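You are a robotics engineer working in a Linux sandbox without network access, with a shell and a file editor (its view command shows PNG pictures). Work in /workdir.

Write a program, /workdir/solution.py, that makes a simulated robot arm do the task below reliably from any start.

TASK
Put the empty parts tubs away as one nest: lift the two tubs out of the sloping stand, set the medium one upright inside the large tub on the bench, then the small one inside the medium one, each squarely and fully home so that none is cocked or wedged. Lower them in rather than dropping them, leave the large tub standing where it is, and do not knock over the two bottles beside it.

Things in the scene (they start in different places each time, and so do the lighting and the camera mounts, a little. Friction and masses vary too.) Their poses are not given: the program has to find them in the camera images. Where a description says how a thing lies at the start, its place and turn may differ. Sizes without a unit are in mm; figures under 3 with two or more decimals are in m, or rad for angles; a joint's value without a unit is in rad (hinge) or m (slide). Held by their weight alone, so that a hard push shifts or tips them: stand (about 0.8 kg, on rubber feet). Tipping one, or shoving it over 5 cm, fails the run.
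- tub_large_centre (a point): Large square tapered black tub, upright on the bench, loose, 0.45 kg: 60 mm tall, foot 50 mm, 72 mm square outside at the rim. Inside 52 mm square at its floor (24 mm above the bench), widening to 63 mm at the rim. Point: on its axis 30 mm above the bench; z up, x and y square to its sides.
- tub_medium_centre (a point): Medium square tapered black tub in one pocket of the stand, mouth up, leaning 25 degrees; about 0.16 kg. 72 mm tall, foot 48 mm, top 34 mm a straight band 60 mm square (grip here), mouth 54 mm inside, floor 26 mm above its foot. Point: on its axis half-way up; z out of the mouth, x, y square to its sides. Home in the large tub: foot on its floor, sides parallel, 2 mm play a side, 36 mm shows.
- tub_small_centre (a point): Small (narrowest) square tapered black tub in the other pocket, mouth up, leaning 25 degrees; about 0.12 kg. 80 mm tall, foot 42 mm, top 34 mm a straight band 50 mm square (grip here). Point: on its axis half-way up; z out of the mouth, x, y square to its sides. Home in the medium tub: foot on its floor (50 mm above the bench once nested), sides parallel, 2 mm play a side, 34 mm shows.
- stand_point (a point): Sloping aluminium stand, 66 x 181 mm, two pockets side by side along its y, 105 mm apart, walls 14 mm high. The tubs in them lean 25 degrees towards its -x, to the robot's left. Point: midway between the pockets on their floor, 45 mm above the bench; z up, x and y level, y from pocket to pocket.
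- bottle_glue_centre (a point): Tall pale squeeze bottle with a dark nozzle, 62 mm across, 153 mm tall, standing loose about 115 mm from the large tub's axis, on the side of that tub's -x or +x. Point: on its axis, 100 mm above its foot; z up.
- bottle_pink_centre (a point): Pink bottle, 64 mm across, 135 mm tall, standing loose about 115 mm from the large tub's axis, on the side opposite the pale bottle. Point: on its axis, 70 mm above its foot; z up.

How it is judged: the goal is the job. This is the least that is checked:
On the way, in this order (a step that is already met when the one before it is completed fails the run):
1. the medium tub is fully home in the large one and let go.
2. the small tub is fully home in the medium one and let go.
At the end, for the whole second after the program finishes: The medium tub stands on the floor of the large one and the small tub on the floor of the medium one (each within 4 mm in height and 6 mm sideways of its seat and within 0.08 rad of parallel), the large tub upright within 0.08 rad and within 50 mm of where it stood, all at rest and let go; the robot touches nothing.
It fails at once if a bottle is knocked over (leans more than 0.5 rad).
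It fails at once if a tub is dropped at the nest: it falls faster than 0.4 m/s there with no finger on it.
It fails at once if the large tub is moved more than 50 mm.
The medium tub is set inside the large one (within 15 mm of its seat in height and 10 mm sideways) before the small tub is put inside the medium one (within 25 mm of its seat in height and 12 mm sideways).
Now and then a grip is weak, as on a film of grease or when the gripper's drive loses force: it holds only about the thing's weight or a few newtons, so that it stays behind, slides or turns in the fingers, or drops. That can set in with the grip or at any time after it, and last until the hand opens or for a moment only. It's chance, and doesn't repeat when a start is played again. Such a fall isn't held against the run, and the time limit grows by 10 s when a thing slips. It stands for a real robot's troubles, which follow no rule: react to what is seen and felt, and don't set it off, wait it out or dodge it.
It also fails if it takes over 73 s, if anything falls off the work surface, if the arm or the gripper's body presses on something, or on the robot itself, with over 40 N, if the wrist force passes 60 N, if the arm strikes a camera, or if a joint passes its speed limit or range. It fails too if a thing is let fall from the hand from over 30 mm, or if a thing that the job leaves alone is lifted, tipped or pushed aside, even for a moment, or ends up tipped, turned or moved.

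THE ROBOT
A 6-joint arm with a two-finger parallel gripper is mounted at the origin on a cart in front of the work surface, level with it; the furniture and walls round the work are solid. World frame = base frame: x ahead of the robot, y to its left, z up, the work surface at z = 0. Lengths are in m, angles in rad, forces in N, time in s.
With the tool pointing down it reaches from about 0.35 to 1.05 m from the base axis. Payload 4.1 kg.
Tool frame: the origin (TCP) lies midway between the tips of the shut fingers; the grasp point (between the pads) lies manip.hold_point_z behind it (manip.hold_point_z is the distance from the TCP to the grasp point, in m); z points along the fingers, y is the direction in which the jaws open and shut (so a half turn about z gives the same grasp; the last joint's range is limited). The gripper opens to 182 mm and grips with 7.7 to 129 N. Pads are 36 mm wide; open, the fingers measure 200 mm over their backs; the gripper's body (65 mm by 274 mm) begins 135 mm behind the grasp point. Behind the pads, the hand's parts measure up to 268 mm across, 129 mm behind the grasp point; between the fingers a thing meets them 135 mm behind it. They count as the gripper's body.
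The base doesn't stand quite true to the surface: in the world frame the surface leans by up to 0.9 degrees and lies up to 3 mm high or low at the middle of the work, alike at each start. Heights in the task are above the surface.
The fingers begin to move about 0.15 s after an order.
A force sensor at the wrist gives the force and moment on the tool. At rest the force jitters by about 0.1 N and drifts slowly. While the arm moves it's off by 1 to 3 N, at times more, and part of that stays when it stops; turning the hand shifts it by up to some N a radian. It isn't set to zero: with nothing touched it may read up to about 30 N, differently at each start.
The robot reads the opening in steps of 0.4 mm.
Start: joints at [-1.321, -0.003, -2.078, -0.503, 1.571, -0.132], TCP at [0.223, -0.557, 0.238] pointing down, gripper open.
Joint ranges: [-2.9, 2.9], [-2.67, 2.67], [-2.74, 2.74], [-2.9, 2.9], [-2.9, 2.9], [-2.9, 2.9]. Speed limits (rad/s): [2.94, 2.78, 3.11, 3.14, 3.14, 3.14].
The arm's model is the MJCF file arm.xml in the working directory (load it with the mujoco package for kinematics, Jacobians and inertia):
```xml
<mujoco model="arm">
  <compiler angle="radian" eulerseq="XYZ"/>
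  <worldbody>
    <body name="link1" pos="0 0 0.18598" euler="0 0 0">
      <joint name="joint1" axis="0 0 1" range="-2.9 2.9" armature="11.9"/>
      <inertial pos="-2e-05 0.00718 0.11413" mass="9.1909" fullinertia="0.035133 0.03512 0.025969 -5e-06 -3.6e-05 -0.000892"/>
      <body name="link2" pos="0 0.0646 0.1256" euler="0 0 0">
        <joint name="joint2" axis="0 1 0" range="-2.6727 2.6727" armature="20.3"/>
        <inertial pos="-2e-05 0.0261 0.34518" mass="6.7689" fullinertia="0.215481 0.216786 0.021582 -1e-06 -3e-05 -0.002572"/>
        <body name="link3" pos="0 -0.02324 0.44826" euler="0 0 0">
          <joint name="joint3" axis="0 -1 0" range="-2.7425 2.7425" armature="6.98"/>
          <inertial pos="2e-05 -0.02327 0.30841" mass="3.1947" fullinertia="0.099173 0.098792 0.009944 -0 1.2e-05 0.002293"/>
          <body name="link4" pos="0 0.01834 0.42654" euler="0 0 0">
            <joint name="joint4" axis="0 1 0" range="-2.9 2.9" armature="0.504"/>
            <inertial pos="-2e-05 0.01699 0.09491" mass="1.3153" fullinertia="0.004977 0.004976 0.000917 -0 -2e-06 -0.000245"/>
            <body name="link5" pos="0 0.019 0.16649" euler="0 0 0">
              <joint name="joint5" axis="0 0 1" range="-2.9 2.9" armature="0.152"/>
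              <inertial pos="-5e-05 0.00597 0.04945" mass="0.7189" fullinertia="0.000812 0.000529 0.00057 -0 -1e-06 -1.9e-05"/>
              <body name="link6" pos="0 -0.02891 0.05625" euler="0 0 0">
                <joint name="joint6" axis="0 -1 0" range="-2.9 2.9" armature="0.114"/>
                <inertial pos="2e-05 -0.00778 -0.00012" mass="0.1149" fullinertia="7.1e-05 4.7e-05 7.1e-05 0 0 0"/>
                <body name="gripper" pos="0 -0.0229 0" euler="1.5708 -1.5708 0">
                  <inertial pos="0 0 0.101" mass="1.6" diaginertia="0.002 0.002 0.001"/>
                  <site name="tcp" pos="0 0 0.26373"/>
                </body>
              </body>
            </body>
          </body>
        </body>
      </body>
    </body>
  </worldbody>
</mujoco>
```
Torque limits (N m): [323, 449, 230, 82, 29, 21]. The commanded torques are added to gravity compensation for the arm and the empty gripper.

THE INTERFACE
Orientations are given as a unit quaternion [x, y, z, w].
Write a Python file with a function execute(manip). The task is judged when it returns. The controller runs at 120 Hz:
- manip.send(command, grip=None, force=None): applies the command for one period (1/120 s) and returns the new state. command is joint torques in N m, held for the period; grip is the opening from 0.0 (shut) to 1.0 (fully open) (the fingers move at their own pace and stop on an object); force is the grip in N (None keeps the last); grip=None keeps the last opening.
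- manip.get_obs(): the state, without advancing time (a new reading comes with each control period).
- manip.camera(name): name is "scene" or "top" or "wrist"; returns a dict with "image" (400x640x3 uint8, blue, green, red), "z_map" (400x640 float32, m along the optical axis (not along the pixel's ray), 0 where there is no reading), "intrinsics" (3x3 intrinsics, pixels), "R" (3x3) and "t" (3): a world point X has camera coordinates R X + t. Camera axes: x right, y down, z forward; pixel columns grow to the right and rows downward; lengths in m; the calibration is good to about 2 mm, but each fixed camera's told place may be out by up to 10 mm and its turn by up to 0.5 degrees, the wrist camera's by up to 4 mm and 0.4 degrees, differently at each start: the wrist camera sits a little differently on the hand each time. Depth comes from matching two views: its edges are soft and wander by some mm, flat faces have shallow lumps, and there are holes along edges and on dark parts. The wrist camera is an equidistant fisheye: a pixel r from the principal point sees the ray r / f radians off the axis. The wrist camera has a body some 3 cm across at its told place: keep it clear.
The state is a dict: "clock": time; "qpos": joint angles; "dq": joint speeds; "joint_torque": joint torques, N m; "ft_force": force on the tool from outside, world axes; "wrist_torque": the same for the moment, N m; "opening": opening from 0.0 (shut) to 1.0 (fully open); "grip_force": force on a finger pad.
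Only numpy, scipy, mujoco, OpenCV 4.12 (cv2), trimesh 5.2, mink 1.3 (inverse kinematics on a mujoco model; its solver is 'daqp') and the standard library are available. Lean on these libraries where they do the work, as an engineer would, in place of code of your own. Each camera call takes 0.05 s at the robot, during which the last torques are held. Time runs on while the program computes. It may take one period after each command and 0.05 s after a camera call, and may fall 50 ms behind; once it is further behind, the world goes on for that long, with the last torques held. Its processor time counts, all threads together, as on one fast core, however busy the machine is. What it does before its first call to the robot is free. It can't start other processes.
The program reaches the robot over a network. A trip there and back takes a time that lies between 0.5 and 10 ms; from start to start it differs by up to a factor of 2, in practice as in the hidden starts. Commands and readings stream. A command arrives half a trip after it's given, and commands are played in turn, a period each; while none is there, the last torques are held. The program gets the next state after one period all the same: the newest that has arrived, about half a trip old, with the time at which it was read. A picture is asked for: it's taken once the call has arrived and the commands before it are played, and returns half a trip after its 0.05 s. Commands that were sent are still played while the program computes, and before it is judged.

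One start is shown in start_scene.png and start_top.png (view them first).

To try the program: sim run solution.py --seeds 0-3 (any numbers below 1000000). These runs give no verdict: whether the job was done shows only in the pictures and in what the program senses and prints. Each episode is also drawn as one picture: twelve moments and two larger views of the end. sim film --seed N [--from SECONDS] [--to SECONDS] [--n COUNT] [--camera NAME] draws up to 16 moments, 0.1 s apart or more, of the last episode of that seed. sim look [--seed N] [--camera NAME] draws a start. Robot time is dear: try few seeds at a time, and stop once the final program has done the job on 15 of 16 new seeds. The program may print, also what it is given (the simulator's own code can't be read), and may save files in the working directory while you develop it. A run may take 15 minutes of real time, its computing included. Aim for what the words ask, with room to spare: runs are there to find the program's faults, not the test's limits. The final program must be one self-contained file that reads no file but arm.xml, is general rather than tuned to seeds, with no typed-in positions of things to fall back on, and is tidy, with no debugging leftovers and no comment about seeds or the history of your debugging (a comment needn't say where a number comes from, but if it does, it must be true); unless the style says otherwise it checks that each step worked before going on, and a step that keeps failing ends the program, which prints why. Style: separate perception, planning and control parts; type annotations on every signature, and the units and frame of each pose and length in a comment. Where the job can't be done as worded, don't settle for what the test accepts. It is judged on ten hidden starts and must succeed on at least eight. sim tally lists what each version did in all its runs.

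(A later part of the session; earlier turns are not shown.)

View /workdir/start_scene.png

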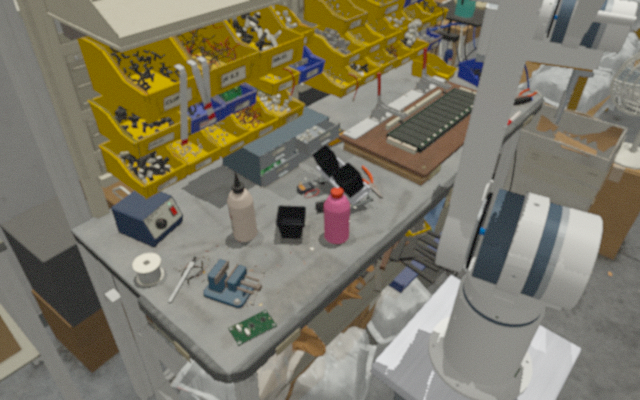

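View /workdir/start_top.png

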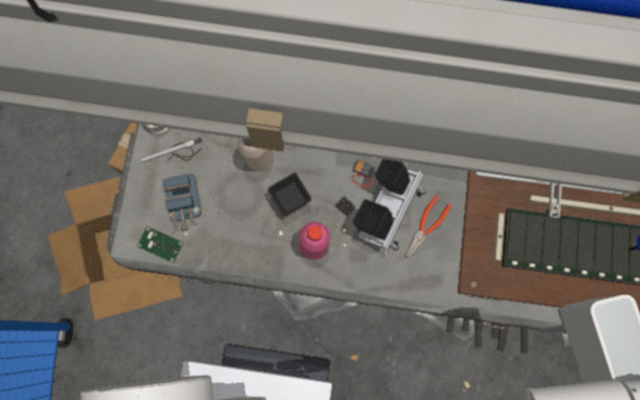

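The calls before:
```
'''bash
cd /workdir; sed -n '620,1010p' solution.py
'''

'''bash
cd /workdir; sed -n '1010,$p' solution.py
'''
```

```text
    """
    local = to_local(nest, seen)
    tops = local[(local[:, 2] > 0.105) & (local[:, 2] < 0.17), :2]
    pairs = [[0.115 * side * axis for side in (-1, 1)] for axis in np.eye(2)]
    pair = max(pairs, key=lambda spots: sum(np.sqrt((np.linalg.norm(tops - spot, axis=1) < 0.04).sum())
                                            for spot in spots))
    angles = np.linspace(0, 2 * np.pi, 20, endpoint=False)
    rings = [np.c_[radius * np.cos(angles), radius * np.sin(angles), np.full(20, z)]
             for z in np.arange(0.005, 0.16, 0.01) for radius in [np.interp(z, (0.11, 0.14), (0.034, 0.016))]]
    bottles = []
    for spot in pair:
        near = tops[np.linalg.norm(tops - spot, axis=1) < 0.04]
        centre = (np.median(near, axis=0) + spot) / 2 if len(near) > 5 else spot
        bottles.append(np.vstack(rings) + (*centre, 0))
    return to_parent(nest, np.vstack(bottles))


def seat_of(tub: Tub, tubs: dict[Tub, Pose]) -> Pose:
    """The tub's home pose, on the floor of the next larger one; all poses in the world frame."""
    outer = OUTER[tub]
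    return tubs[outer] @ make_pose((0, 0, outer.floor))


def seat_error(tub: Tub, tubs: dict[Tub, Pose]) -> tuple[float, float, float]:
    """Height (m), sideways distance (m) and turn (rad) of a tub from home, given all poses (world)."""
    seat = nearest_turn(seat_of(tub, tubs), tubs[tub])
    x, y, z = to_local(seat, to_parent(tubs[tub], tub.centre)) - tub.centre
    return float(z), float(np.hypot(x, y)), float(np.linalg.norm(turn_between(seat, tubs[tub])))


def is_home(tub: Tub, tubs: dict[Tub, Pose]) -> bool:
    height, sideways, turn = seat_error(tub, tubs)
    return abs(height) < 0.003 and sideways < 0.005 and turn < 0.06


# ======================================================================================
# Planning
# ======================================================================================

class Kinematics:
    """The arm's model; joint angles in rad, tool poses in the world frame."""

    def __init__(self) -> None:
        self.model = mujoco.MjModel.from_xml_path("arm.xml")
        self.model.opt.gravity[:] = 0                    # the robot compensates gravity itself
        self.model.opt.disableflags = mujoco.mjtDisableBit.mjDSBL_CONSTRAINT.value
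        self.data = mujoco.MjData(self.model)
        self.configuration = mink.Configuration(self.model)
        self.task = mink.FrameTask("tcp", "site", position_cost=1.0, orientation_cost=0.3, lm_damping=0.3)
        self.limit = self.model.jnt_range[:, 1] - 0.03

    def tool_pose(self, joints: Array) -> Pose:
        self.data.qpos[:] = joints
        mujoco.mj_kinematics(self.model, self.data)
        pose = np.eye(4)
        pose[:3, :3], pose[:3, 3] = self.data.site_xmat[0].reshape(3, 3), self.data.site_xpos[0]
        return pose

    def wrist_axis(self, joints: Array) -> Array:
        """Points (m, world) along the links between the forearm and the hand."""
        self.tool_pose(joints)
        return np.linspace(self.data.body("link4").xpos, self.data.body("link6").xpos, 6)

    def solve(self, tool: Pose, start: Array | None = None) -> Array | None:
        """Joint angles for a tool pose, near start or else elbow up; None if out of reach."""
        if start is None:
            heading = np.arctan2(tool[1, 3], tool[0, 3])
            yaw = np.arctan2(tool[1, 0] + tool[0, 1], tool[0, 0] - tool[1, 1])
            roll = (heading - yaw + np.pi) % (2 * np.pi) - np.pi
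            start = np.array([heading, -0.1, -2.3, -0.6, np.pi / 2, roll])
        self.configuration.update(start)
        self.task.set_target(mink.SE3.from_matrix(tool))
        for _ in range(25):
            if np.linalg.norm(self.task.compute_error(self.configuration)) < 2e-5:
                joints = self.configuration.q
                return joints if (np.abs(joints) < self.limit).all() else None
            step = mink.solve_ik(self.configuration, [self.task], 1.0, "daqp", damping=1e-9, limits=[])
            self.configuration.integrate_inplace(step, 1.0)
        return None

    def line(self, start: Array, goal: Pose) -> Array:
        """Joint angles (one row a point) that take the tool straight from start to goal."""
        first = self.tool_pose(start)
        travel, turn = goal[:3, 3] - first[:3, 3], turn_between(first, goal)
        path = [start]
        for share in np.linspace(0, 1, 3 + int(np.linalg.norm(travel) / 0.025))[1:]:
            path.append(self.solve(shifted(first, share * travel) @ make_pose(turn=share * turn), path[-1]))
            if path[-1] is None:
                raise StepFailed("a straight move leaves the arm's reach")
        return np.array(path)

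    def dynamics(self, joints: Array, speeds: Array, accelerations: Array) -> Array:
        """Torques (N m) that give the accelerations, without gravity and friction."""
        self.data.qpos[:], self.data.qvel[:], self.data.qacc[:] = joints, speeds, accelerations
        mujoco.mj_inverse(self.model, self.data)
        return self.data.qfrc_inverse.copy()


JAW_PLAY = 0.010         # m between each open pad and the tub
STAND_OFF = 0.060        # m back along the fingers from a grasp, clear of the rim
LIFT = 0.035             # m, enough to take a tub out of its pocket
HOVER = 0.066            # m above the seat, where a tub is lined up with the nest
TIGHT_ROOM = 0.55        # clearance, in margins, that must do when nothing else does
AMPLE_ROOM = 2.5         # clearance, in margins, beyond which more is of no use


@dataclass(frozen=True)
class Grip:
    in_hand: Pose        # the tub's, tool frame
    cost: float


def band_grip(tub: Tub, lean: float, depth: float) -> Pose:
    """The tub's pose (tool frame) with the pads depth (m) down its band, leaning (rad) from its axis."""
    below_rim = depth - PAD_HALF_WIDTH * abs(np.sin(lean))
    return make_pose(turn=(0, np.pi + lean, 0)) @ make_pose((0, 0, below_rim - tub.height))


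def end_grip(tub: Tub, lean: float, mouth_side: int) -> Pose:
    """The tub's pose (tool frame) between foot and rim, the fingers leaning (rad) from square to a side."""
    return (make_pose((0, 0, -0.005), (0, lean, 0)) @ make_pose(turn=(-mouth_side * np.pi / 2, 0, 0))
            @ make_pose(-tub.centre))


def nesting_grips(tub: Tub) -> list[Grip]:
    """Grips that leave the taper free to go into the nest."""
    return [Grip(band_grip(tub, lean, depth), 3 * abs(lean) + cost) for depth, cost in ((0.026, 0), (0.018, 2.5))
            for lean in np.radians([0, -10, 10, -18, 18, -26, 26, -38, 38])]


def righting_grips(tub: Tub) -> list[Grip]:
    """Grips that reach a tub from above both when it lies and when it stands."""
    return [Grip(band_grip(tub, lean, 0.032), 0) for lean in np.radians([0, -26, 26, -40, 40, -52, 52])]


def turning_grips(tub: Tub) -> list[Grip]:
    """Grips on a tub that lies on its side or stands on its rim."""
    across = [Grip(band_grip(tub, side * lean, 0.034), 0)
              for lean in np.radians([70, 85, 100, 115, 130]) for side in (-1, 1)]
    return across + [Grip(end_grip(tub, lean, side), 2 + abs(lean)) for lean in (0, -0.3, 0.3) for side in (-1, 1)]


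def backed_off(tool: Pose) -> Pose:
    """The tool pose (world) drawn back along the fingers until they clear the tub."""
    return tool @ make_pose((0, 0, -STAND_OFF))


def hover_over(target: Pose) -> Pose:
    """The pose (world) in which a tub waits above the pose (world) it is to be set down in."""
    return shifted(target, (0, 0, HOVER))


def carrying_boxes(tub: Tub, in_hand: Pose) -> list[Box]:
    """The hand with a tub at in_hand (tool frame)."""
    return [*hand_boxes(tub.span(in_hand), 0.004), load_box(tub, in_hand)]


@dataclass
class Scene:
    """What is known of the workplace; points (m) and poses in the world frame."""
    bench: Bench
    obstacles: Array
    tubs: dict[Tub, Pose] = field(default_factory=dict)


@dataclass(frozen=True)
class Grasp:
    pose: Pose           # the tub's, world frame, in the quarter turn that suits the hand
    in_hand: Pose        # the tub's, tool frame
    lift: Array          # m, world: the move that frees the tub
    target: Pose         # the tub's, world frame: where it is to be set down


class Planner:
    """Chooses grasps, placements and routes that keep clear of the scene."""

    def __init__(self, kinematics: Kinematics, scene: Scene, ignored: Tub | None = None) -> None:
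        """ignored is the tub that is being handled, and so is no obstacle."""
        self.kinematics, self.scene = kinematics, scene
        shells = [to_parent(pose, tub.shell) for tub, pose in without(scene.tubs, ignored).items()]
        self.points = np.vstack([scene.obstacles, *shells])
        self.tree = KDTree(self.points, balanced_tree=False)

    def clearance(self, tools: Sequence[Pose], boxes: list[Box]) -> Array:
        """For each tool pose (world), the least gap between the boxes and the scene, in margins."""
        room = np.full(len(tools), AMPLE_ROOM)
        for box in boxes:
            poses = np.array(tools) @ box.pose
            above_bench = self.scene.bench.height(poses[:, :3, 3]) - np.abs(poses[:, 2, :3]) @ box.half
            room = np.minimum(room, above_bench / box.margin)
            reach = np.linalg.norm(box.half) + AMPLE_ROOM * box.margin
            for k, near in enumerate(self.tree.query_ball_point(poses[:, :3, 3], reach, return_sorted=False)):
                if near:
                    outside = np.maximum(np.abs(to_local(poses[k], self.points[near])) - box.half, 0)
                    room[k] = min(room[k], np.sqrt(np.einsum("ij,ij->i", outside, outside).min()) / box.margin)
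        return room

    def wrist_clearance(self, path: Array) -> Array:
        """For each row of joint angles (rad), the gap between the wrist's links and the scene, in margins."""
        radius, margin = 0.06, 0.015                     # m
        axes = np.array([self.kinematics.wrist_axis(joints) for joints in path])
        gaps = np.minimum(self.tree.query(axes, distance_upper_bound=0.1)[0], axes[..., 2] - 0.05) - radius
        return np.minimum(gaps.min(1) / margin, AMPLE_ROOM)

    def grasp(self, tub: Tub, joints: Array) -> tuple[Grasp, bool]:
        """The next grasp on the tub, and whether it takes the tub all the way to the nest.

        A fallen tub is first stood up on the bench; if it lies the wrong way for that, it is
        first laid down again the right way.
        """
        pose = self.scene.tubs[tub]
        seats = quarter_turns(seat_of(tub, self.scene.tubs))
        for least_room in (1.0, TIGHT_ROOM) if pose[2, 2] > 0.5 else (1.0,):
            grasp = self._best_grasp(tub, pose, nesting_grips(tub), seats, joints, least_room)
            if grasp is not None:
                return grasp, True
        spots = self._free_spots()
        headings = np.radians([90, -90, 135, -135, 45, -45, 180, 0])
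        upright = [spot @ make_pose(turn=(0, 0, heading)) for spot in spots for heading in headings]
        grasp = self._best_grasp(tub, pose, righting_grips(tub), upright, joints, good_enough=6)
        if grasp is None and pose[2, 2] < 0.8:
            lying = (spot @ make_pose(turn=(0, 0, heading)) @ tub.lying for heading in headings for spot in spots)
            handy = (option for option in lying
                     if self._best_grasp(tub, option, righting_grips(tub), upright, joints, 2.0, good_enough=20))
            targets = [turned for option in itertools.islice(handy, 5) for turned in quarter_turns(option)]
            grasp = self._best_grasp(tub, pose, turning_grips(tub), targets, joints, TIGHT_ROOM, good_enough=6)
        if grasp is None:
            raise StepFailed(f"there is no room to grasp the {tub.name} tub where it lies")
        return grasp, False

    def placement(self, tub: Tub, in_hand: Pose, targets: Sequence[Pose], joints: Array,
                  least_room: float = 1.0) -> tuple[float, Pose]:
        """Cost and pose of the best of the targets (world) for a tub held at in_hand (tool frame)."""
        boxes = hand_boxes(tub.span(in_hand) + 2 * JAW_PLAY, 0.001)
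        here, options = self.kinematics.tool_pose(joints), []
        pairs = [(target @ np.linalg.inv(in_hand), target) for target in targets]
        for tool, target in sorted(pairs, key=lambda pair: np.linalg.norm(pair[0] - here)):
            if tool[2, 2] > -0.5 or len(options) > 3:
                continue
            tools = [hover_over(tool), tool, backed_off(tool)]
            room = self.clearance(tools, boxes).min()
            reached = self._reach(tools) if room >= least_room else None
            if reached is not None:
                options.append((2 * (AMPLE_ROOM - room) + 0.3 * np.abs(reached - joints).max(), target))
        if not options:
            raise StepFailed(f"there is no room for the hand to set the {tub.name} tub down")
        return min(options, key=lambda option: option[0])

    def route(self, start: Array, goal: Pose, boxes: list[Box], least_room: float = 1.0) -> tuple[float, list[Array]]:
        """Cost and joint paths from start to the tool pose goal (world), with as little detour as is safe."""
        first, end = self.kinematics.tool_pose(start), self.kinematics.solve(goal)
        if end is None:
            raise StepFailed("the goal is out of the arm's reach")
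        at_ends = self.clearance([first, goal], boxes).min()
        lowest, highest = sorted((first[2, 3], goal[2, 3]))
        detours = []
        for level, back in itertools.product((lowest, *(highest + np.arange(0, 0.16, 0.025))), (0, 0.05)):
            steps = [np.array([-back, 0, max(level - pose[2, 3], 0)]) for pose in (first, goal)]
            detours.append((4 * np.linalg.norm(steps, axis=1).sum(), steps))
        for back in (0.06, 0.12):
            detours.append((10 * back, [(0, 0, 0.04) - back * pose[:3, 2] for pose in (first, goal)]))
        best_cost, best = np.inf, None
        for cost, (out, into) in sorted(detours, key=lambda detour: detour[0]):
            if cost + 0.15 >= best_cost:
                break
            try:
                up = [self.kinematics.line(start, shifted(first, out))] if np.abs(out).max() > 0.002 else []
                down = [self.kinematics.line(end, shifted(goal, into))[::-1]] if np.abs(into).max() > 0.002 else []
            except StepFailed:
                continue
            paths = [*up, np.linspace(up[0][-1] if up else start, down[0][0] if down else end, 20), *down]
            room = np.minimum(self.clearance([self.kinematics.tool_pose(q) for q in np.vstack(paths)], boxes),
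                              self.wrist_clearance(np.vstack(paths)))
            cost += 3 * max(min(at_ends, 2.0) - room.min(), 0) + 3 * np.maximum(1.5 - room, 0).mean()
            if room.min() >= min(least_room, at_ends - 0.1) and cost < best_cost:
                best_cost, best = cost, paths
        if best is None:
            raise StepFailed("there is no clear route")
        return best_cost, best

    def _best_grasp(self, tub: Tub, lies: Pose, grips: Sequence[Grip], targets: Sequence[Pose],
                    joints: Array, least_room: float = 1.0, good_enough: float = 0.0) -> Grasp | None:
        """The best grasp that takes the tub from lies to one of the targets (all world poses).

        The search ends early at a grasp whose cost is no more than good_enough.
        """
        lift = self._lift(tub, lies)
        options = []
        for pose, grip in itertools.product(quarter_turns(lies), grips):
            tool = pose @ np.linalg.inv(grip.in_hand)
            if tool[2, 2] < -0.5:
                swing = abs(pose[2, 0])                  # gravity's lever about the jaws' axis
                options.append((grip.cost + swing + 2 * (1 + tool[2, 2]), tool, pose, grip.in_hand))
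        best_cost, best = np.inf, None
        for cost, tool, pose, in_hand in sorted(options, key=lambda option: option[0]):
            if best_cost <= max(cost + 0.6, good_enough):
                break
            tools = [shifted(tool, lift), tool, backed_off(tool)]
            room = self.clearance(tools, hand_boxes(tub.span(in_hand) + 2 * JAW_PLAY, 0.002)).min()
            cost += 2 * (AMPLE_ROOM - room)
            lifted = self._reach(tools) if room >= least_room and cost < best_cost else None
            if lifted is None:
                continue
            try:
                price, target = self.placement(tub, in_hand, targets, lifted)
                cost += price + 0.2 * np.abs(lifted - joints).max()
                if cost < best_cost:
                    hover = hover_over(target) @ np.linalg.inv(in_hand)
                    cost += self.route(lifted, hover, carrying_boxes(tub, in_hand), min(least_room, 1))[0]
            except StepFailed:
                continue
            if cost < best_cost:
                best_cost, best = cost, Grasp(pose, in_hand, lift, target)
        return best

    def _lift(self, tub: Tub, pose: Pose) -> Array:
        """The move (m, world) that frees a tub at pose (world): along its axis from a pocket, else up."""
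        seat = seat_of(tub, self.scene.tubs)
        if np.linalg.norm(pose[:2, 3] - seat[:2, 3]) < 0.05:
            return np.array([0, 0, np.clip(seat[2, 3] + HOVER - pose[2, 3], 0.02, HOVER)])
        return LIFT * (pose[:3, 2] if pose[2, 2] > 0.8 else np.array([0, 0, 1.0]))

    def _free_spots(self) -> list[Pose]:
        """Poses (world) on the bench, within easy reach, that have the most bare bench round them."""
        bench = self.scene.bench
        low = to_local(bench.pose, self.points[bench.height(self.points) < 0.2])[:, :2]
        grid = np.mgrid[0.42:0.59:0.01, -0.32:0.17:0.01].reshape(2, -1).T
        room = KDTree(low).query(grid)[0]
        spots = []
        while len(spots) < 6 and room.max() > 0.05:
            best = grid[room.argmax()]
            spots.append(bench.pose @ make_pose((*best, 0)))
            room[np.linalg.norm(grid - best, axis=1) < 0.06] = 0
        return spots

    def _reach(self, tools: Sequence[Pose]) -> Array | None:
        """Joint angles for the first tool pose (world) if all the poses are well within reach."""
        reached = [None]
        for tool in tools:
            reached.append(self.kinematics.solve(tool, reached[-1]))
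            if reached[-1] is None or (np.abs(reached[-1]) > self.kinematics.limit - (0, 0, 0.02, 0.1, 0.1, 0.06)).any():
                return None
        return reached[1] if self.wrist_clearance(np.array(reached[1:])).min() >= 1 else None


# ======================================================================================
# Control
# ======================================================================================

PERIOD = 1 / 120                                                     # s
DRY_FRICTION = np.array([30.5, 23.2, 19.0, 5.8, 2.12, 1.19])          # N m
VISCOUS_FRICTION = np.array([34.0, 30.0, 17.0, 2.3, 1.1, 0.5])       # N m s / rad
TORQUE_LIMIT = np.array([323, 449, 230, 82, 29, 21]) * 0.8           # N m
BANDWIDTH = 22.0                                                     # rad / s
TOP_JOINT_SPEED = np.array([1.4, 1.4, 1.4, 1.6, 1.6, 2.0])           # rad / s
JOINT_ACCELERATION = 6.0                                             # rad / s^2
SQUEEZE = 0.012          # m ordered past a tub's width; no more, or the jaws could catch a slipping tub's wall
GRIP_FORCE = 45.0                                                    # N
FORCE_GUARD = 25.0                                                   # N of unexpected contact


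@dataclass(frozen=True)
class Pace:
    """Peak speed (m/s) and acceleration (m/s^2) of the TCP."""
    speed: float
    acceleration: float


TRAVEL, CARRY, CLOSE_IN = Pace(0.6, 2.0), Pace(0.3, 0.8), Pace(0.12, 0.6)


class Outcome(Enum):
    """How a move ended."""
    ARRIVED = auto()
    CONTACT = auto()
    WEAK_GRIP = auto()


class Robot:
    """Drives arm and gripper.  At rest it sends no torque, since the joints' friction holds it."""

    def __init__(self, manip: Any, kinematics: Kinematics) -> None:
        self.manip, self.kinematics = manip, kinematics
        self.state = manip.get_obs()
        self.integral = np.zeros(6)                      # rad s
        self.force = self.state["ft_force"].copy()       # N, world, smoothed
        self.load: float | None = None                   # m: the width of what is held
        self.ordered_gap = self.gap                      # m
        self.gripping = False                            # whether the last order was to close on something

    @property
```

```text
    @property
    def joints(self) -> Array:
        return self.state["qpos"].copy()

    @property
    def tool(self) -> Pose:
        """The tool's pose (world)."""
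        return self.kinematics.tool_pose(self.joints)

    @property
    def gap(self) -> float:
        """Distance (m) between the pads."""
        return self.state["opening"] * FULL_OPENING

    @property
    def grip_is_firm(self) -> bool:
        return self.state["grip_force"] > 0.8 * GRIP_FORCE

    @property
    def lost_load(self) -> bool:
        return self.load is not None and self.gap < self.load - SQUEEZE / 2

    def rest(self, duration: float) -> None:
        for _ in range(max(1, round(duration / PERIOD))):
            self._send(np.zeros(6))

    def picture(self, camera: str) -> dict[str, Any]:
        shot = self.manip.camera(camera)
        self.rest(PERIOD)
        return shot

    def set_gap(self, gap: float) -> None:
        """Start the fingers towards gap (m)."""
        self.ordered_gap, self.gripping = gap, False
        self._send(np.zeros(6), grip=gap / FULL_OPENING, force=GRIP_FORCE)

    def release(self, gap: float) -> None:
        """Open to gap (m) and wait for it."""
        self.load = None
        self.set_gap(gap)
        if not self._wait(lambda: abs(self.gap - gap) < 0.003, 1.5):
            raise StepFailed("the fingers do not open")

    def grip(self, width: float) -> None:
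        """Close the fingers and check that they stop at width (m)."""
        self.set_gap(width - SQUEEZE)
        self.gripping = True
        self._wait(lambda: self.gap < width + 0.002, 1.0)
        self._wait(lambda: self.grip_is_firm, 0.4)
        self.rest(0.1)
        if abs(self.gap - width) > 0.003:
            raise StepFailed(f"the fingers stopped {self.gap * 1e3:.0f} mm apart instead of {width * 1e3:.0f}")
        self.load = width

    def follow(self, paths: Iterable[Array], pace: Pace, while_firm: bool = False) -> bool:
        """Run through joint paths (rad, one row a point), coming to rest after each.

        With while_firm it stops if the pads' force sags.  Returns whether it got to the end.
        """
        for path in paths:
            places = np.array([self.kinematics.tool_pose(joints)[:3, 3] for joints in path])
            length = np.linalg.norm(np.diff(places, axis=0), axis=1).sum()
            turns = np.abs(np.diff(path, axis=0)).sum(0)
            duration = max(0.3, 1.875 * length / pace.speed, np.sqrt(5.78 * length / pace.acceleration),
                           1.875 * (turns / TOP_JOINT_SPEED).max(), np.sqrt(5.78 * turns.max() / JOINT_ACCELERATION))
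            phase = np.linspace(0, 1, int(duration / PERIOD))
            progress = phase ** 3 * (10 - 15 * phase + 6 * phase ** 2)   # minimum jerk
            outcome = self._play(path, progress, FORCE_GUARD, while_firm)
            if outcome is Outcome.CONTACT:
                raise StepFailed("the hand ran into something")
            if outcome is Outcome.WEAK_GRIP:
                return False
        return True

    def move_straight(self, goal: Pose, pace: Pace, while_firm: bool = False) -> bool:
        """Take the tool in a line to goal (world); otherwise as follow."""
        return self.follow([self.kinematics.line(self.joints, goal)], pace, while_firm)

    def feel_towards(self, goal: Pose, slow_from: float, force: float) -> bool:
        """Go straight to goal (world), creeping for the last slow_from (m); stop on meeting force (N).

        Returns whether it stopped on contact.
        """
        length = np.linalg.norm(goal[:3, 3] - self.tool[:3, 3])
        if length < 0.0005:
            return False
        travelled, speed = [0.0], 0.0
        while travelled[-1] < length:
            left = length - travelled[-1]
            speed = min(speed + 0.4 * PERIOD, 0.04, 0.010 + 5 * max(left - slow_from, 0))
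            travelled.append(travelled[-1] + speed * PERIOD)
        self.rest(0.05)
        path = self.kinematics.line(self.joints, goal)
        return self._play(path, np.minimum(np.array(travelled) / length, 1), force, False) is Outcome.CONTACT

    def _play(self, path: Array, progress: Array, force_limit: float, while_firm: bool) -> Outcome:
        """Track path at progress (0..1, one a period), stopping if the force changes by force_limit (N)."""
        targets = CubicSpline(np.linspace(0, 1, len(path)), path)(np.r_[progress, [1.0] * 14])
        speeds = np.gradient(targets, PERIOD, axis=0)
        accelerations = ndimage.uniform_filter1d(np.gradient(speeds, PERIOD, axis=0), 5, axis=0)
        self.rest(PERIOD)
        unloaded, self.integral = self.force.copy(), np.zeros(6)
        outcome = Outcome.ARRIVED
        for target, speed, acceleration in zip(targets, speeds, accelerations):
            self._servo(target, speed, acceleration)
            if np.linalg.norm(self.force - unloaded) > force_limit:
                outcome = Outcome.CONTACT
            elif while_firm and not self.grip_is_firm:
                outcome = Outcome.WEAK_GRIP
            if outcome is not Outcome.ARRIVED or self.lost_load:
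                self._brake()
                break
        self.rest(2 * PERIOD)
        if self.lost_load:
            raise StepFailed("the tub slipped out of the fingers")
        return outcome

    def _brake(self) -> None:
        """Bring the arm to rest within a short way."""
        target, speed = self.joints, self.state["dq"].copy()
        count = int(np.abs(speed).max() / (JOINT_ACCELERATION * PERIOD))
        self.integral = np.zeros(6)
        for k in range(count):
            now = speed * (1 - k / count)
            self._servo(target, now, -speed / (count * PERIOD))
            target = target + now * PERIOD

    def _servo(self, target: Array, speed: Array, acceleration: Array) -> None:
        """One period of computed-torque tracking with friction feed-forward (rad, rad/s, rad/s^2)."""
        error = target - self.state["qpos"]
        self.integral = np.clip(self.integral + error * PERIOD, -0.002, 0.002)
        wanted = (acceleration + BANDWIDTH ** 2 * (error + 4 * self.integral)
                  + 1.6 * BANDWIDTH * (speed - self.state["dq"]))
        friction = 0.92 * DRY_FRICTION * np.tanh((speed + 10 * error) / 0.006) + VISCOUS_FRICTION * speed
        self._send(self.kinematics.dynamics(self.state["qpos"], speed, wanted) + friction)

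    def _wait(self, condition: Callable[[], bool], timeout: float) -> bool:
        for _ in range(int(timeout / PERIOD)):
            if condition():
                return True
            self.rest(PERIOD)
        return False

    def _send(self, torque: Array, grip: float | None = None, force: float | None = None) -> None:
        self.state = self.manip.send(np.clip(torque, -TORQUE_LIMIT, TORQUE_LIMIT), grip, force)
        self.force += 0.4 * (self.state["ft_force"] - self.force)


# ======================================================================================
# Task
# ======================================================================================

# Tool poses (world), fingers down, from which the wrist camera overlooks the bench within reach.
LOOKOUTS = [make_pose((x, y, 0.30), (np.pi, 0, 0))
            for x, y in ((0.37, -0.10), (0.45, -0.08), (0.42, 0.12), (0.42, -0.28))]
ATTEMPTS = 7
SEATING_FORCE = 6.0      # N
OVERTRAVEL = 0.003       # m past where a tub is expected to touch down


class Nesting:
    """The job, step by step; each step raises StepFailed unless it is seen or felt to have worked."""

    scene: Scene

    def __init__(self, manip: Any) -> None:
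        self.kinematics = Kinematics()
        self.robot = Robot(manip, self.kinematics)
        self.side_error = 0.0                            # m, the wrist camera's, along tool y
        self.room = np.zeros((0, 3))                     # m, world: points on the furniture
        self.nested: list[Tub] = []
        self.nest_seen_from: Pose | None = None          # tool pose (world) of the last close look at it
        self.way_down: Pose | None = None                # tool pose (world) that sets the held tub down

    def run(self) -> None:
        self.get_bearings()
        for tub in (MEDIUM, SMALL):
            self.put_away(tub)

    def report(self, message: str) -> None:
        print(f"{self.robot.state['clock']:5.1f} s  {message}")

    def wrist_view(self) -> WristView:
        shot = self.robot.picture("wrist")
        return WristView(shot, self.robot.tool, self.robot.gap, self.side_error)

    def look(self) -> TubFinder:
        return TubFinder(self.wrist_view(), self.scene.bench)

    def go_to(self, goal: Pose) -> None:
        """Take the empty hand round the obstacles to goal (world)."""
        boxes = hand_boxes(max(self.robot.gap, self.robot.ordered_gap)) + hand_boxes(self.robot.ordered_gap)[:2]
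        self.robot.follow(Planner(self.kinematics, self.scene).route(self.robot.joints, goal, boxes)[1], TRAVEL)

    def get_bearings(self) -> None:
        """Map the furniture, calibrate the wrist camera, and find the bench and the tubs."""
        overview = View(self.robot.picture("scene"), False, np.zeros(3))
        room = overview.points[overview.solid()]
        self.room = room[(room[:, 0] > 0.3) & (np.linalg.norm(room[:, :2] - self.robot.tool[:2, 3], axis=1) > 0.2)]
        self.robot.follow([np.linspace(self.robot.joints, self.kinematics.solve(LOOKOUTS[0]), 10)], TRAVEL)
        self.side_error = camera_side_error(self.wrist_view())
        self.scene = Scene(find_bench(self.wrist_view()), self.room)
        self.survey()

    def survey(self) -> None:
        """Find the obstacles and the tubs afresh, from two lookouts or as many more as it takes."""
        wanted = [tub for tub in TUBS if tub not in self.nested]
        views, found = [], {}
        for lookout in LOOKOUTS:
            if np.linalg.norm(lookout[:3, 3] - self.robot.tool[:3, 3]) > 0.01:
                self.go_to(lookout)
            finder = self.look()
            views.append(finder.view)
            if len(views) > 1:
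                found |= locate_tubs(finder, [tub for tub in wanted if tub not in found], self.scene.tubs | found)
            if len(found) == len(wanted):
                if self.nested:
                    self.scene.tubs |= with_nest_at(self.scene.tubs, self.nested, found[LARGE])
                self.scene.tubs |= found
                self.nest_seen_from = None
                self.scene.obstacles = find_obstacles(views, self.room, self.scene.bench, self.scene.tubs)
                return
        missing = " and the ".join(tub.name for tub in wanted if tub not in found)
        raise StepFailed(f"the {missing} tub cannot be found")

    def put_away(self, tub: Tub) -> None:
        """Nest one tub, starting over from wherever it has ended up if a step fails."""
        tubs = self.scene.tubs
        for _ in range(ATTEMPTS):
            try:
                grasp, direct = Planner(self.kinematics, self.scene, tub).grasp(tub, self.robot.joints)
                if direct:
                    self.sight_nest(tub, grasp)
                    in_hand = self.pick(tub, grasp)
                    self.carry(tub, in_hand, quarter_turns(seat_of(tub, tubs)))
                    self.set_in(tub, in_hand)
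                    self.inspect(tub)
                else:
                    self.report(f"setting the {tub.name} tub down on the bench for a better grasp")
                    in_hand = self.pick(tub, grasp)
                    self.carry(tub, in_hand, [grasp.target])
                    self.park(tub, in_hand, grasp.target)
            except StepFailed as failure:
                self.report(f"{failure}; looking again")
                self.withdraw(tub)
                self.survey()
            height, sideways, turn = seat_error(tub, tubs)
            if is_home(tub, tubs):
                self.report(f"the {tub.name} tub is home: {height * 1e3:+.1f} mm in height, "
                            f"{sideways * 1e3:.1f} mm sideways, {turn:.3f} rad off parallel")
                self.settle(tub)
                return
        raise StepFailed(f"the {tub.name} tub is not home after {ATTEMPTS} attempts")

    def settle(self, tub: Tub) -> None:
        """From now on count the tub as a part of the nest, standing flat on its seat."""
        tubs = self.scene.tubs
        seat = seat_of(tub, tubs)
        x, y, _ = to_local(seat, to_parent(tubs[tub], tub.centre))
        yaw = turn_between(seat, nearest_turn(tubs[tub], seat))[2]
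        tubs[tub] = seat @ make_pose((x, y, 0), (0, 0, yaw))
        self.nested.append(tub)

    def sight_nest(self, tub: Tub, grasp: Grasp) -> None:
        """Measure the nest with the empty hand turned as it will be for setting in.

        The camera's errors then cancel, even if the tub in the hand comes to hide the nest.
        """
        tool = grasp.target @ np.linalg.inv(grasp.in_hand)
        if self.nest_seen_from is None or np.linalg.norm(turn_between(self.nest_seen_from, tool)) > 0.25:
            self.robot.set_gap(tub.top + 4 * JAW_PLAY)
            self.go_to(hover_over(backed_off(tool)))
            if not self.measure_nest(self.look()):
                self.report("the nest is not clear to see from here; going by its last known place")

    def pick(self, tub: Tub, grasp: Grasp) -> Pose:
        """Grasp the tub and lift it free, gripping anew if the grip is weak; returns its pose (tool frame)."""
        robot, others = self.robot, without(self.scene.tubs, tub)
        width = tub.span(grasp.in_hand)
        gap = width + 2 * JAW_PLAY
        robot.set_gap(gap + 2 * JAW_PLAY)
        self.go_to(backed_off(grasp.pose @ np.linalg.inv(grasp.in_hand)))
        for regrips_left in (3, 2, 1, 0):
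            fit = self.look().refine(tub, grasp.pose, others)
            if fit.score < GOOD_FIT:
                raise StepFailed(f"the {tub.name} tub is not where it was")
            self.scene.tubs[tub] = fit.pose
            self.way_down = tool = fit.pose @ np.linalg.inv(grasp.in_hand)
            robot.set_gap(gap)
            robot.move_straight(backed_off(tool), CLOSE_IN)
            robot.move_straight(tool, CLOSE_IN)
            robot.grip(width)
            if robot.move_straight(shifted(tool, grasp.lift), CLOSE_IN, while_firm=regrips_left > 0):
                in_hand = locate_in_hand(self.look(), tub, grasp.in_hand, others)
                slid = np.linalg.norm(in_hand[:3, 3] - grasp.in_hand[:3, 3]) > 0.007
                swung = np.linalg.norm(turn_between(in_hand, grasp.in_hand)) > 0.08   # too much to go back
                if swung or not regrips_left or (robot.grip_is_firm and not slid):
                    break
            self.report(f"the grip on the {tub.name} tub is weak; putting it back to grip it anew")
            robot.feel_towards(tool, OVERTRAVEL, SEATING_FORCE)
            self.let_go()
        return in_hand

    def carry(self, tub: Tub, in_hand: Pose, targets: Sequence[Pose]) -> None:
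        """Bring the tub, held at in_hand (tool frame), above the handiest of the targets (world)."""
        planner, joints = Planner(self.kinematics, self.scene, tub), self.robot.joints
        target = planner.placement(tub, in_hand, targets, joints, least_room=0.4)[1]
        hover = hover_over(target) @ np.linalg.inv(in_hand)
        paths = planner.route(joints, hover, carrying_boxes(tub, in_hand), least_room=0.4)[1]
        self.way_down = None
        self.robot.follow(paths, CARRY)

    def line_up(self, tub: Tub, in_hand: Pose) -> tuple[Pose, Pose]:
        """Centre the held tub over the nest, seeing both in one picture so that camera errors cancel.

        Takes the tub's last pose in the tool frame; returns its new one, and its seat (world).
        """
        tubs = self.scene.tubs
        for _ in range(4):
            finder = self.look()
            in_hand = locate_in_hand(finder, tub, in_hand, without(tubs, tub))
            tubs[tub] = held = finder.view.tool @ in_hand
            self.measure_nest(finder)
            seat = nearest_turn(seat_of(tub, tubs), held)
            hover = hover_over(seat)
            self.robot.move_straight(hover @ np.linalg.inv(in_hand), CLOSE_IN)
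            if (np.linalg.norm(to_local(hover, held[:3, 3])[:2]) < 0.004
                    and np.linalg.norm(turn_between(hover, held)) < 0.05):
                return in_hand, seat
        raise StepFailed(f"the {tub.name} tub keeps moving in the fingers")

    def measure_nest(self, finder: TubFinder) -> bool:
        """Update the nest's pose if the picture shows enough of it; returns whether it does."""
        pose = locate_nest(finder, self.scene.tubs, self.nested)
        if pose is not None:
            self.scene.tubs |= with_nest_at(self.scene.tubs, self.nested, pose)
            self.nest_seen_from = finder.view.tool
        return pose is not None

    def set_in(self, tub: Tub, in_hand: Pose) -> None:
        """Lower the tub held at in_hand (tool frame) until it stands on the floor, and let go."""
        robot, tubs = self.robot, self.scene.tubs
        for _ in range(3):
            in_hand, seat = self.line_up(tub, in_hand)
            hover = robot.tool
            touched = self.lower_to(seat, in_hand)
            tubs[tub] = robot.tool @ in_hand
            if not touched or abs(seat_error(tub, tubs)[0]) > 0.002:     # not felt where it should be
                in_hand = locate_in_hand(self.look(), tub, in_hand, without(tubs, tub))
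                tubs[tub] = robot.tool @ in_hand
            height = seat_error(tub, tubs)[0]
            if height < 0.004:
                self.let_go()
                return
            self.report(f"the {tub.name} tub stopped {height * 1e3:.0f} mm short of home; lifting it again")
            robot.move_straight(hover, CLOSE_IN)
        raise StepFailed(f"the {tub.name} tub does not go in")

    def park(self, tub: Tub, in_hand: Pose, target: Pose) -> None:
        """Set the tub, held at in_hand (tool frame), down on the bench at target (world)."""
        in_hand = locate_in_hand(self.look(), tub, in_hand, without(self.scene.tubs, tub))
        self.robot.move_straight(hover_over(target) @ np.linalg.inv(in_hand), CLOSE_IN)
        self.lower_to(target, in_hand)
        self.scene.tubs[tub] = self.robot.tool @ in_hand
        self.let_go()
        fit = self.look().refine(tub, self.scene.tubs[tub], without(self.scene.tubs, tub))
        if fit.score < GOOD_FIT:
            raise StepFailed(f"the {tub.name} tub is not where it was set down")
        self.scene.tubs[tub] = fit.pose

    def lower_to(self, target: Pose, in_hand: Pose) -> bool:
        """Lower the tub held at in_hand (tool frame) to target (world); returns whether it felt contact."""
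        goal = shifted(target, (0, 0, -OVERTRAVEL)) @ np.linalg.inv(in_hand)
        return self.robot.feel_towards(goal, OVERTRAVEL + 0.003, SEATING_FORCE)

    def let_go(self) -> None:
        self.robot.release(self.robot.gap + 2 * JAW_PLAY)
        self.robot.move_straight(backed_off(self.robot.tool), CARRY)

    def inspect(self, tub: Tub) -> None:
        """Check by eye that the tub that was let go is home."""
        finder, tubs = self.look(), self.scene.tubs
        fit = finder.refine(tub, tubs[tub], without(tubs, tub))
        tubs[tub] = fit.pose
        self.measure_nest(finder)
        if fit.score < GOOD_FIT or not is_home(tub, tubs):
            raise StepFailed(f"the {tub.name} tub does not look to be home")

    def withdraw(self, tub: Tub) -> None:
        """After a failure, set down what is still held, and draw the hand back."""
        robot = self.robot
        if robot.load is not None and not robot.lost_load:
            below = shifted(robot.tool, (0, 0, -0.15)) if self.way_down is None else self.way_down
            try:
                robot.feel_towards(below, OVERTRAVEL, SEATING_FORCE)
            except StepFailed as failure:
                self.report(str(failure))
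        robot.release(min(robot.gap + 2 * JAW_PLAY, FULL_OPENING) if robot.gripping else robot.ordered_gap)
        if robot.tool[2, 3] < LOOKOUTS[0][2, 3] - STAND_OFF:
            robot.move_straight(backed_off(robot.tool), CARRY)
        robot.set_gap(tub.top + 4 * JAW_PLAY)


def execute(manip: Any) -> None:
    job = Nesting(manip)
    try:
        job.run()
    except StepFailed as failure:
        job.report(f"giving up: {failure}")
```

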